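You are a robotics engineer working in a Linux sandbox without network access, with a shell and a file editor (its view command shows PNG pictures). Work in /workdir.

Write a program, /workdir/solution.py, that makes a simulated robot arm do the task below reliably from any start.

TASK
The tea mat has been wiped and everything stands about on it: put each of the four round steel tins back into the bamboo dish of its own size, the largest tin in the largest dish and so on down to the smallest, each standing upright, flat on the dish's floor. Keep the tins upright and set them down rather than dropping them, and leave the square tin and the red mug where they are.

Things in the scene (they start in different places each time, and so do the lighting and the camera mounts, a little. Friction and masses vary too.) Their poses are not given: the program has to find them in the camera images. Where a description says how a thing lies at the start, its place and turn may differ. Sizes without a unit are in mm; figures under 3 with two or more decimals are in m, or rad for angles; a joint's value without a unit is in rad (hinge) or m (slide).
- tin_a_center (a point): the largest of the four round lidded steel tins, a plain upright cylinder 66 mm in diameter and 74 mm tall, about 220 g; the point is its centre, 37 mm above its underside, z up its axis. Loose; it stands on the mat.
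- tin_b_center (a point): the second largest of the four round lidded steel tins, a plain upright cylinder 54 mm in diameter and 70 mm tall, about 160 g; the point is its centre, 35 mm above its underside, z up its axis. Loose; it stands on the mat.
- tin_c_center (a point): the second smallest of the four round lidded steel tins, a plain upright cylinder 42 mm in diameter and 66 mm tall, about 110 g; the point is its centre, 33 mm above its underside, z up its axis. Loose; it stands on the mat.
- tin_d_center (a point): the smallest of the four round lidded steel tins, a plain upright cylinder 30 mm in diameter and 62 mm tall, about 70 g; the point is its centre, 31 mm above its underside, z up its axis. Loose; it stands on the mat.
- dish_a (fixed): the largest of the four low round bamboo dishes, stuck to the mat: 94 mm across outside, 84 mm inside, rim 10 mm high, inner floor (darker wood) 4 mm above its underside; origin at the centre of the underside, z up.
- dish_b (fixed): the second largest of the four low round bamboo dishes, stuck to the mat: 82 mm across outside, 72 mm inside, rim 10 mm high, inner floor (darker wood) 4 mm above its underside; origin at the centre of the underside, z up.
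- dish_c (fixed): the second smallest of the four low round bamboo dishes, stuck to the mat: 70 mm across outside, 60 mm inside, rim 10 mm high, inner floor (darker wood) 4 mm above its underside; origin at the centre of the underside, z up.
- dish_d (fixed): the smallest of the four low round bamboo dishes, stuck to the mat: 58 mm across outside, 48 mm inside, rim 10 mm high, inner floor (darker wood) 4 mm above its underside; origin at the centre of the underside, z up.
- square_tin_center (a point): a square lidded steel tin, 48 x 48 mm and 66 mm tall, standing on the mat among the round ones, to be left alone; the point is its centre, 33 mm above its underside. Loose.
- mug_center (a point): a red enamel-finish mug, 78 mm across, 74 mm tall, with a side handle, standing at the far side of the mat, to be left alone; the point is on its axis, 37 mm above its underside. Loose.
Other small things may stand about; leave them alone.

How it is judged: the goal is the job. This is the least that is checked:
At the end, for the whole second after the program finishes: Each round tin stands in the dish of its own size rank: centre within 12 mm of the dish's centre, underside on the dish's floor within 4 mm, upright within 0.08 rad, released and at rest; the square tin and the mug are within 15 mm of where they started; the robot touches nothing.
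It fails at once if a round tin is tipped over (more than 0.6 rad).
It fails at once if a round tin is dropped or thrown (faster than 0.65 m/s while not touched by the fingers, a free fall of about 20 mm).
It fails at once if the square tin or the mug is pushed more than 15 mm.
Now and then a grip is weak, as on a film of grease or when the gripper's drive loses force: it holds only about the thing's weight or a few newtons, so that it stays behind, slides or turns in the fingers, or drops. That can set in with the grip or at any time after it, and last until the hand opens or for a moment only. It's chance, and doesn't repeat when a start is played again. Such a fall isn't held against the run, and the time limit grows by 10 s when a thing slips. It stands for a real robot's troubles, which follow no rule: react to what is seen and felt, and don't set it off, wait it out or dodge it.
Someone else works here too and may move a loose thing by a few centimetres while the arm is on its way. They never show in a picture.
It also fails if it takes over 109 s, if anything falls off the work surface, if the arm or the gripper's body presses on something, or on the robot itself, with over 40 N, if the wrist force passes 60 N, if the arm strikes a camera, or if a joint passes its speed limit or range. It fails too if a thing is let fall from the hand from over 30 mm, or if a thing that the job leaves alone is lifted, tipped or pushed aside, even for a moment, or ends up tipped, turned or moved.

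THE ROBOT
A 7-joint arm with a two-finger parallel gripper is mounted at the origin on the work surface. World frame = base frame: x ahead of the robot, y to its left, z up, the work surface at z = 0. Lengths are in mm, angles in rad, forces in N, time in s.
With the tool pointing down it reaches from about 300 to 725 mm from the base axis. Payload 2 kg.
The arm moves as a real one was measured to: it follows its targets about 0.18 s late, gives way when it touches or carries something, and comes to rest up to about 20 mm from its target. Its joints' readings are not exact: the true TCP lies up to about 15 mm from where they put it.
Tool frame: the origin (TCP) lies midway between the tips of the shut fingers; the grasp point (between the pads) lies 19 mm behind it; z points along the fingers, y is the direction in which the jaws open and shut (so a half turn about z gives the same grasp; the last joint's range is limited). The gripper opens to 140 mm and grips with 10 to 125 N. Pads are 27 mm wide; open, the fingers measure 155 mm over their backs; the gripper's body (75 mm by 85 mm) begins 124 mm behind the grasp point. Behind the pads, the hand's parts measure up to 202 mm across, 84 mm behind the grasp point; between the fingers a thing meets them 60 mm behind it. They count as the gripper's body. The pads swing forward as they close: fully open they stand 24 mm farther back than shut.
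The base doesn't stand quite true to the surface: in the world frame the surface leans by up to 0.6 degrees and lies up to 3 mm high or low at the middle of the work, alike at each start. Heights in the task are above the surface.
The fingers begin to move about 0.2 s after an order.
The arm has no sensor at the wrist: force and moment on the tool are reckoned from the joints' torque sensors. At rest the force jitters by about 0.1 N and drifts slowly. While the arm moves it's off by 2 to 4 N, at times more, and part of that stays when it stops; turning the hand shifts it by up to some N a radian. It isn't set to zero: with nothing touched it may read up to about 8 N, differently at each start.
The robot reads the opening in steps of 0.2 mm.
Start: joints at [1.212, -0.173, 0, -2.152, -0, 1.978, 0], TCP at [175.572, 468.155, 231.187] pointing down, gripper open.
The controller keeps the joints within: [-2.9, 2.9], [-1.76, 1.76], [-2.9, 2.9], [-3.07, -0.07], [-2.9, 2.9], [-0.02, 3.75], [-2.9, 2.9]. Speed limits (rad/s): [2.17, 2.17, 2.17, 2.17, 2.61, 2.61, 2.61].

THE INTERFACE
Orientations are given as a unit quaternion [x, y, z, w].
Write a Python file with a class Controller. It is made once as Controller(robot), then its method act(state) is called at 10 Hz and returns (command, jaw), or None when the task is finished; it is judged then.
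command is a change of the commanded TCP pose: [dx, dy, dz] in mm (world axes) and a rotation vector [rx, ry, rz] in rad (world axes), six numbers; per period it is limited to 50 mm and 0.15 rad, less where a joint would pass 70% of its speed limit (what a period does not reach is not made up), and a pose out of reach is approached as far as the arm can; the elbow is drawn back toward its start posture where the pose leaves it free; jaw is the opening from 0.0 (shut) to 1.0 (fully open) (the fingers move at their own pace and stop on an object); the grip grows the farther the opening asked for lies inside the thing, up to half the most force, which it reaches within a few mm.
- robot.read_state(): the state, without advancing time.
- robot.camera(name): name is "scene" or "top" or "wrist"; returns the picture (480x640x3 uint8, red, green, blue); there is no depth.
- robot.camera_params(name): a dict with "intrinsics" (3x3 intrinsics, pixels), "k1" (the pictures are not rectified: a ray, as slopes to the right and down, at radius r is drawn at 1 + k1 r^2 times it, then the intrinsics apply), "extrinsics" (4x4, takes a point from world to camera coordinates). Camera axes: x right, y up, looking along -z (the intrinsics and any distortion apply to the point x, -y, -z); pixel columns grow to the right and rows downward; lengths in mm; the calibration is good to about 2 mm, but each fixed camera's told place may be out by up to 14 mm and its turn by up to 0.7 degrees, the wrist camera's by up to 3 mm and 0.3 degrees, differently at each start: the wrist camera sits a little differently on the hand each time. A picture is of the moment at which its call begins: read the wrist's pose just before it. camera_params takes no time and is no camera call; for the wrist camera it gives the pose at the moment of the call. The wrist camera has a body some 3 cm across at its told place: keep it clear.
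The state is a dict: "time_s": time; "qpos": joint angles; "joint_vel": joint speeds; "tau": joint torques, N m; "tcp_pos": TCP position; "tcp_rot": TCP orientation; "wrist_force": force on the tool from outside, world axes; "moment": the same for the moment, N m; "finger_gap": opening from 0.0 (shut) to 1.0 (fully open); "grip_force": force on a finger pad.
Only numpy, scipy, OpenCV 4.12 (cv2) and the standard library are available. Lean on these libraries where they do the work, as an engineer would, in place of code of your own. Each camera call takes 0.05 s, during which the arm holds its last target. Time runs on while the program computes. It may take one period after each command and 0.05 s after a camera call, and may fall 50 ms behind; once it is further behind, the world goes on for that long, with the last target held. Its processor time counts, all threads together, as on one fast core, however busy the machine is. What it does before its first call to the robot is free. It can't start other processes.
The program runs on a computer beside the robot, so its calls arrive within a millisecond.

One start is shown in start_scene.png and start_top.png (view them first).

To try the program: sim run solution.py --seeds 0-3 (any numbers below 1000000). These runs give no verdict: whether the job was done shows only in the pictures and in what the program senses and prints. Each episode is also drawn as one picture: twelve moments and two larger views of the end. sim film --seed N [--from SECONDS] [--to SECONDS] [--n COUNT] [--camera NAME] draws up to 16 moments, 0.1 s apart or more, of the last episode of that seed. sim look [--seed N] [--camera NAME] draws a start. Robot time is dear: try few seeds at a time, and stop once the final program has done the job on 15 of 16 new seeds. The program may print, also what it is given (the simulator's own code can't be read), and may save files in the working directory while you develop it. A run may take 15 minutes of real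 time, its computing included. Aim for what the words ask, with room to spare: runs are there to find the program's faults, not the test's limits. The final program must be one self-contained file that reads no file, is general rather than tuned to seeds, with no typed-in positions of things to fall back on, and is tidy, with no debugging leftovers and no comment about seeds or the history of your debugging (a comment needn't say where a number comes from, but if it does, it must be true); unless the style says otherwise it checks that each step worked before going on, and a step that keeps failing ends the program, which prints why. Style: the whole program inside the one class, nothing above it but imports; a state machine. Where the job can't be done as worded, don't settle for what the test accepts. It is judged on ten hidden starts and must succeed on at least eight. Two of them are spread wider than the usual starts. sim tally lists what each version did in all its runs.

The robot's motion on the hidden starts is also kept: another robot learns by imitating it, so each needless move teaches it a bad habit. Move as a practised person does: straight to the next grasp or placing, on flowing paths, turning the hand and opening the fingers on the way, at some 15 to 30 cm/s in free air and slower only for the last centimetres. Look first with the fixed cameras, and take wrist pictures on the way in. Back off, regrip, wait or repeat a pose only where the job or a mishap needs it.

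View /workdir/start_scene.png

View /workdir/start_top.png

```bash
cd /workdir; ls -la; sim --help; python3 -V; nproc
```

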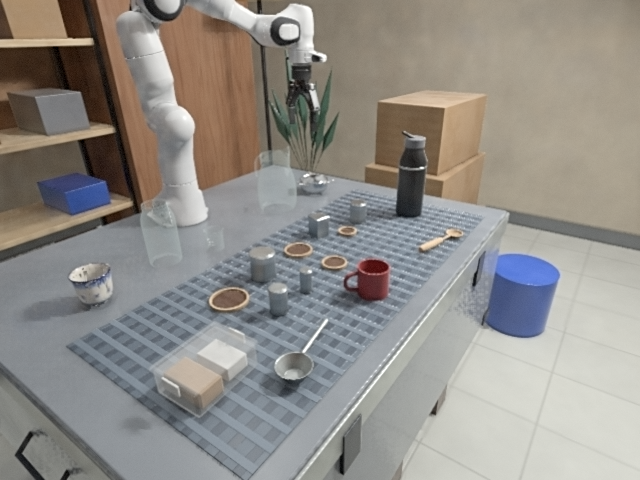

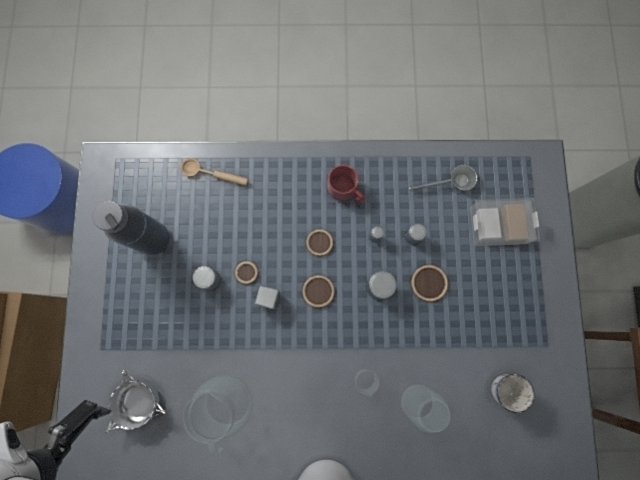

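```text
total 772
drwxr-xr-x  3 agent agent   4096 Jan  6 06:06 .
drwxr-xr-x 23 root  root    4096 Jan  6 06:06 ..
drwxr-xr-x  2 agent agent   4096 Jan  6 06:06 pics
-rw-r--r--  1 agent agent 412776 Jan  1  1970 start_scene.png
-rw-r--r--  1 agent agent 361399 Jan  1  1970 start_top.png
usage: sim [-h] {run,look,film,tally} ...

positional arguments:
  {run,look,film,tally}

options:
  -h, --help            show this help message and exit
Python 3.13.15
4
```

```bash
cd /workdir; for c in run look film tally; do sim $c --help; done; ls pics; sim look --seed 1 --camera top; sim look --seed 2 --camera top; sim look --seed 2 --camera wrist; ls pics; python3 -c "import matplotlib"; pip list 2>/dev/null
```

```text
usage: sim run [-h] [--seeds SEEDS] [--film] program

positional arguments:
  program

options:
  -h, --help     show this help message and exit
  --seeds SEEDS
  --film
usage: sim look [-h] [--seed SEED] [--camera CAMERA]

options:
  -h, --help       show this help message and exit
  --seed SEED
  --camera CAMERA
usage: sim film [-h] [--seed SEED] [--from START] [--to STOP] [--n N]
                [--camera CAMERA]

options:
  -h, --help       show this help message and exit
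  --seed SEED
  --from START
  --to STOP
  --n N
  --camera CAMERA
usage: sim tally [-h] [program]

positional arguments:
  program

options:
  -h, --help  show this help message and exit
picture: /workdir/pics/look_1.png
picture: /workdir/pics/look_2.png
picture: /workdir/pics/look_3.png
look_1.png
look_2.png
look_3.png
Traceback (most recent call last):
  File "<string>", line 1, in <module>
    import matplotlib
ModuleNotFoundError: No module named 'matplotlib'
```

View /workdir/pics/look_1.png

View /workdir/pics/look_2.png

View /workdir/pics/look_3.png

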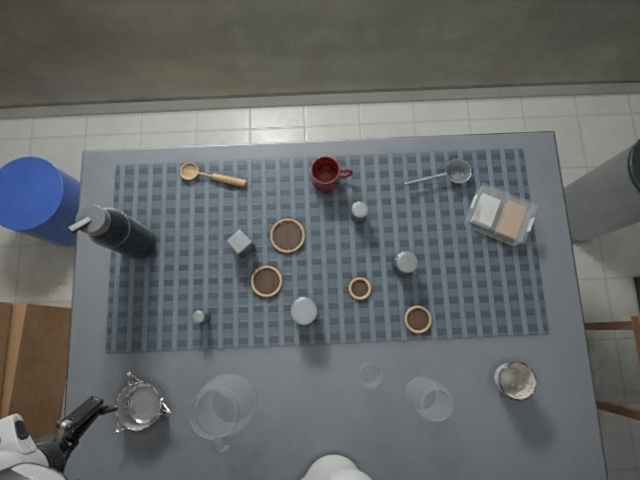

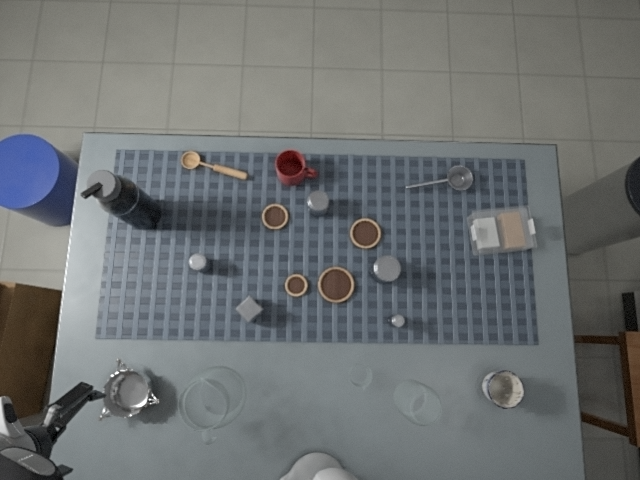

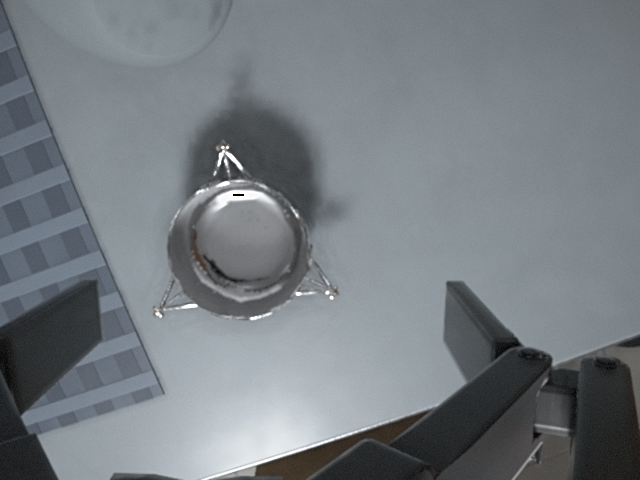

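```bash
cd /workdir; mkdir -p data; cat > probe0.py <<'E'
import numpy as np, cv2, pickle, os, glob
class Controller:
    def __init__(s, robot):
        s.r=robot
    def act(s, st):
        d={'state':st}
        for n in ('top','scene','wrist'):
            d[n]=(s.r.camera(n), s.r.camera_params(n))
        k=os.urandom(3).hex()
        pickle.dump(d,open(f'/workdir/data/start_{k}.pkl','wb'))
        np.set_printoptions(precision=4,suppress=True)
        print(k)
        print(st)
        for n in ('top','scene','wrist'): print(n,d[n][1])
        return None
E
time sim run probe0.py --seeds 0-1; ls data pics
```

```text
seed 0: ran (1.45 s)
  peaks (forces smoothed over 0.04 s; joint_speed as a share of its limit): {'wrist_N': 0.06, 'joint_speed': 0.0}
  printed:
    f76539
    {'time_s': 0.0, 'qpos': array([ 1.212 , -0.1703,  0.    , -2.1525, -0.    ,  1.9781,  0.    ]), 'joint_vel': array([-0.0006, -0.0005, -0.0004,  0.0002,  0.0005,  0.0006, -0.0001]), 'tau': array([  0.722 , -28.0719,   0.6129,  24.9899,   0.9956,   2.2382,
            -0.0831]), 'tcp_pos': array([175.3151, 467.4722, 229.2157]), 'tcp_rot': array([ 0.8219,  0.5696, -0.0017,  0.0012]), 'wrist_force': array([ 1.9716,  2.1788, -3.5468]), 'moment': array([ 0.2716, -0.4911, -0.1523]), 'grip_force': 0.0, 'finger_gap': 1.0004499999999998}
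    top {'intrinsics': array([[448.8029,   0.    , 324.8627],
           [  0.    , 448.8029, 241.1457],
           [  0.    ,   0.    ,   1.    ]]), 'k1': -0.013045477911920834, 'extrinsics': array([[   -0.013 ,    -0.9999,     0.0002,    -3.6717],
           [    0.9808,    -0.0127,     0.1948,  -604.7046],
           [   -0.1948,     0.0028,     0.9808, -1083.0519],
           [    0.    ,     0.    ,     0.    ,     1.    ]])}
    scene {'intrinsics': array([[417.4843,   0.    , 319.0652],
           [  0.    , 417.4843, 245.1089],
           [  0.    ,   0.    ,   1.    ]]), 'k1': 0.021919174065655005, 'extrinsics': array([[    0.8095,     0.5871,     0.0057,  -479.3671],
           [   -0.288 ,     0.3886,     0.8753,   113.0374],
           [    0.5117,    -0.7101,     0.4836, -1476.6489],
           [    0.    ,     0.    ,     0.    ,     1.    ]])}
    wrist {'intrinsics': array([[521.21  ,   0.    , 327.8512],
           [  0.    , 521.21  , 243.8955],
           [  0.    ,   0.    ,   1.    ]]), 'k1': -0.08345574538511313, 'extrinsics': array([[  -0.9366,    0.3504,   -0.0009,  -22.3361],
           [  -0.3434,   -0.9184,   -0.1966,  513.9228],
           [  -0.0697,   -0.1838,    0.9805, -359.5808],
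           [   0.    ,    0.    ,    0.    ,    1.    ]])}
seed 1: ran (1.45 s)
  peaks (forces smoothed over 0.04 s; joint_speed as a share of its limit): {'wrist_N': 0.06, 'joint_speed': 0.0}
  printed:
    36f1be
    {'time_s': 0.0, 'qpos': array([ 1.212 , -0.1702,  0.    , -2.1525,  0.    ,  1.9781, -0.    ]), 'joint_vel': array([-0.0005, -0.0002,  0.001 ,  0.0009,  0.0006,  0.0001,  0.0002]), 'tau': array([  0.7005, -26.4751,   0.6753,  25.5075,   0.7308,   3.2477,
            -0.0823]), 'tcp_pos': array([175.3155, 467.4728, 229.2144]), 'tcp_rot': array([ 0.8219,  0.5696, -0.0017,  0.0012]), 'wrist_force': array([-0.1205, -3.2254, -0.9456]), 'moment': array([-0.147 ,  0.0391, -0.1446]), 'grip_force': 0.0, 'finger_gap': 1.0004499999999998}
    top {'intrinsics': array([[448.8029,   0.    , 324.8627],
           [  0.    , 448.8029, 241.1457],
           [  0.    ,   0.    ,   1.    ]]), 'k1': -0.013045477911920834, 'extrinsics': array([[   -0.0413,    -0.999 ,    -0.0154,    38.3087],
           [    0.9782,    -0.0436,     0.203 ,  -589.2309],
           [   -0.2035,    -0.0067,     0.979 , -1097.458 ],
           [    0.    ,     0.    ,     0.    ,     1.    ]])}
    scene {'intrinsics': array([[417.4843,   0.    , 319.0652],
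           [  0.    , 417.4843, 245.1089],
           [  0.    ,   0.    ,   1.    ]]), 'k1': 0.021919174065655005, 'extrinsics': array([[    0.813 ,     0.582 ,     0.0152,  -487.0193],
           [   -0.2762,     0.3626,     0.8901,   118.6308],
           [    0.5125,    -0.7278,     0.4556, -1470.889 ],
           [    0.    ,     0.    ,     0.    ,     1.    ]])}
    wrist {'intrinsics': array([[521.21  ,   0.    , 327.8512],
           [  0.    , 521.21  , 243.8955],
           [  0.    ,   0.    ,   1.    ]]), 'k1': -0.08345574538511313, 'extrinsics': array([[  -0.9366,    0.3504,   -0.0009,  -22.3368],
           [  -0.3434,   -0.9184,   -0.1966,  513.9234],
           [  -0.0697,   -0.1838,    0.9805, -359.583 ],
           [   0.    ,    0.    ,    0.    ,    1.    ]])}
2 run
data:
start_36f1be.pkl
start_f76539.pkl

pics:
look_1.png
look_2.png
look_3.png

real	0m10.025s
user	0m0.049s
sys	0m0.028s
```

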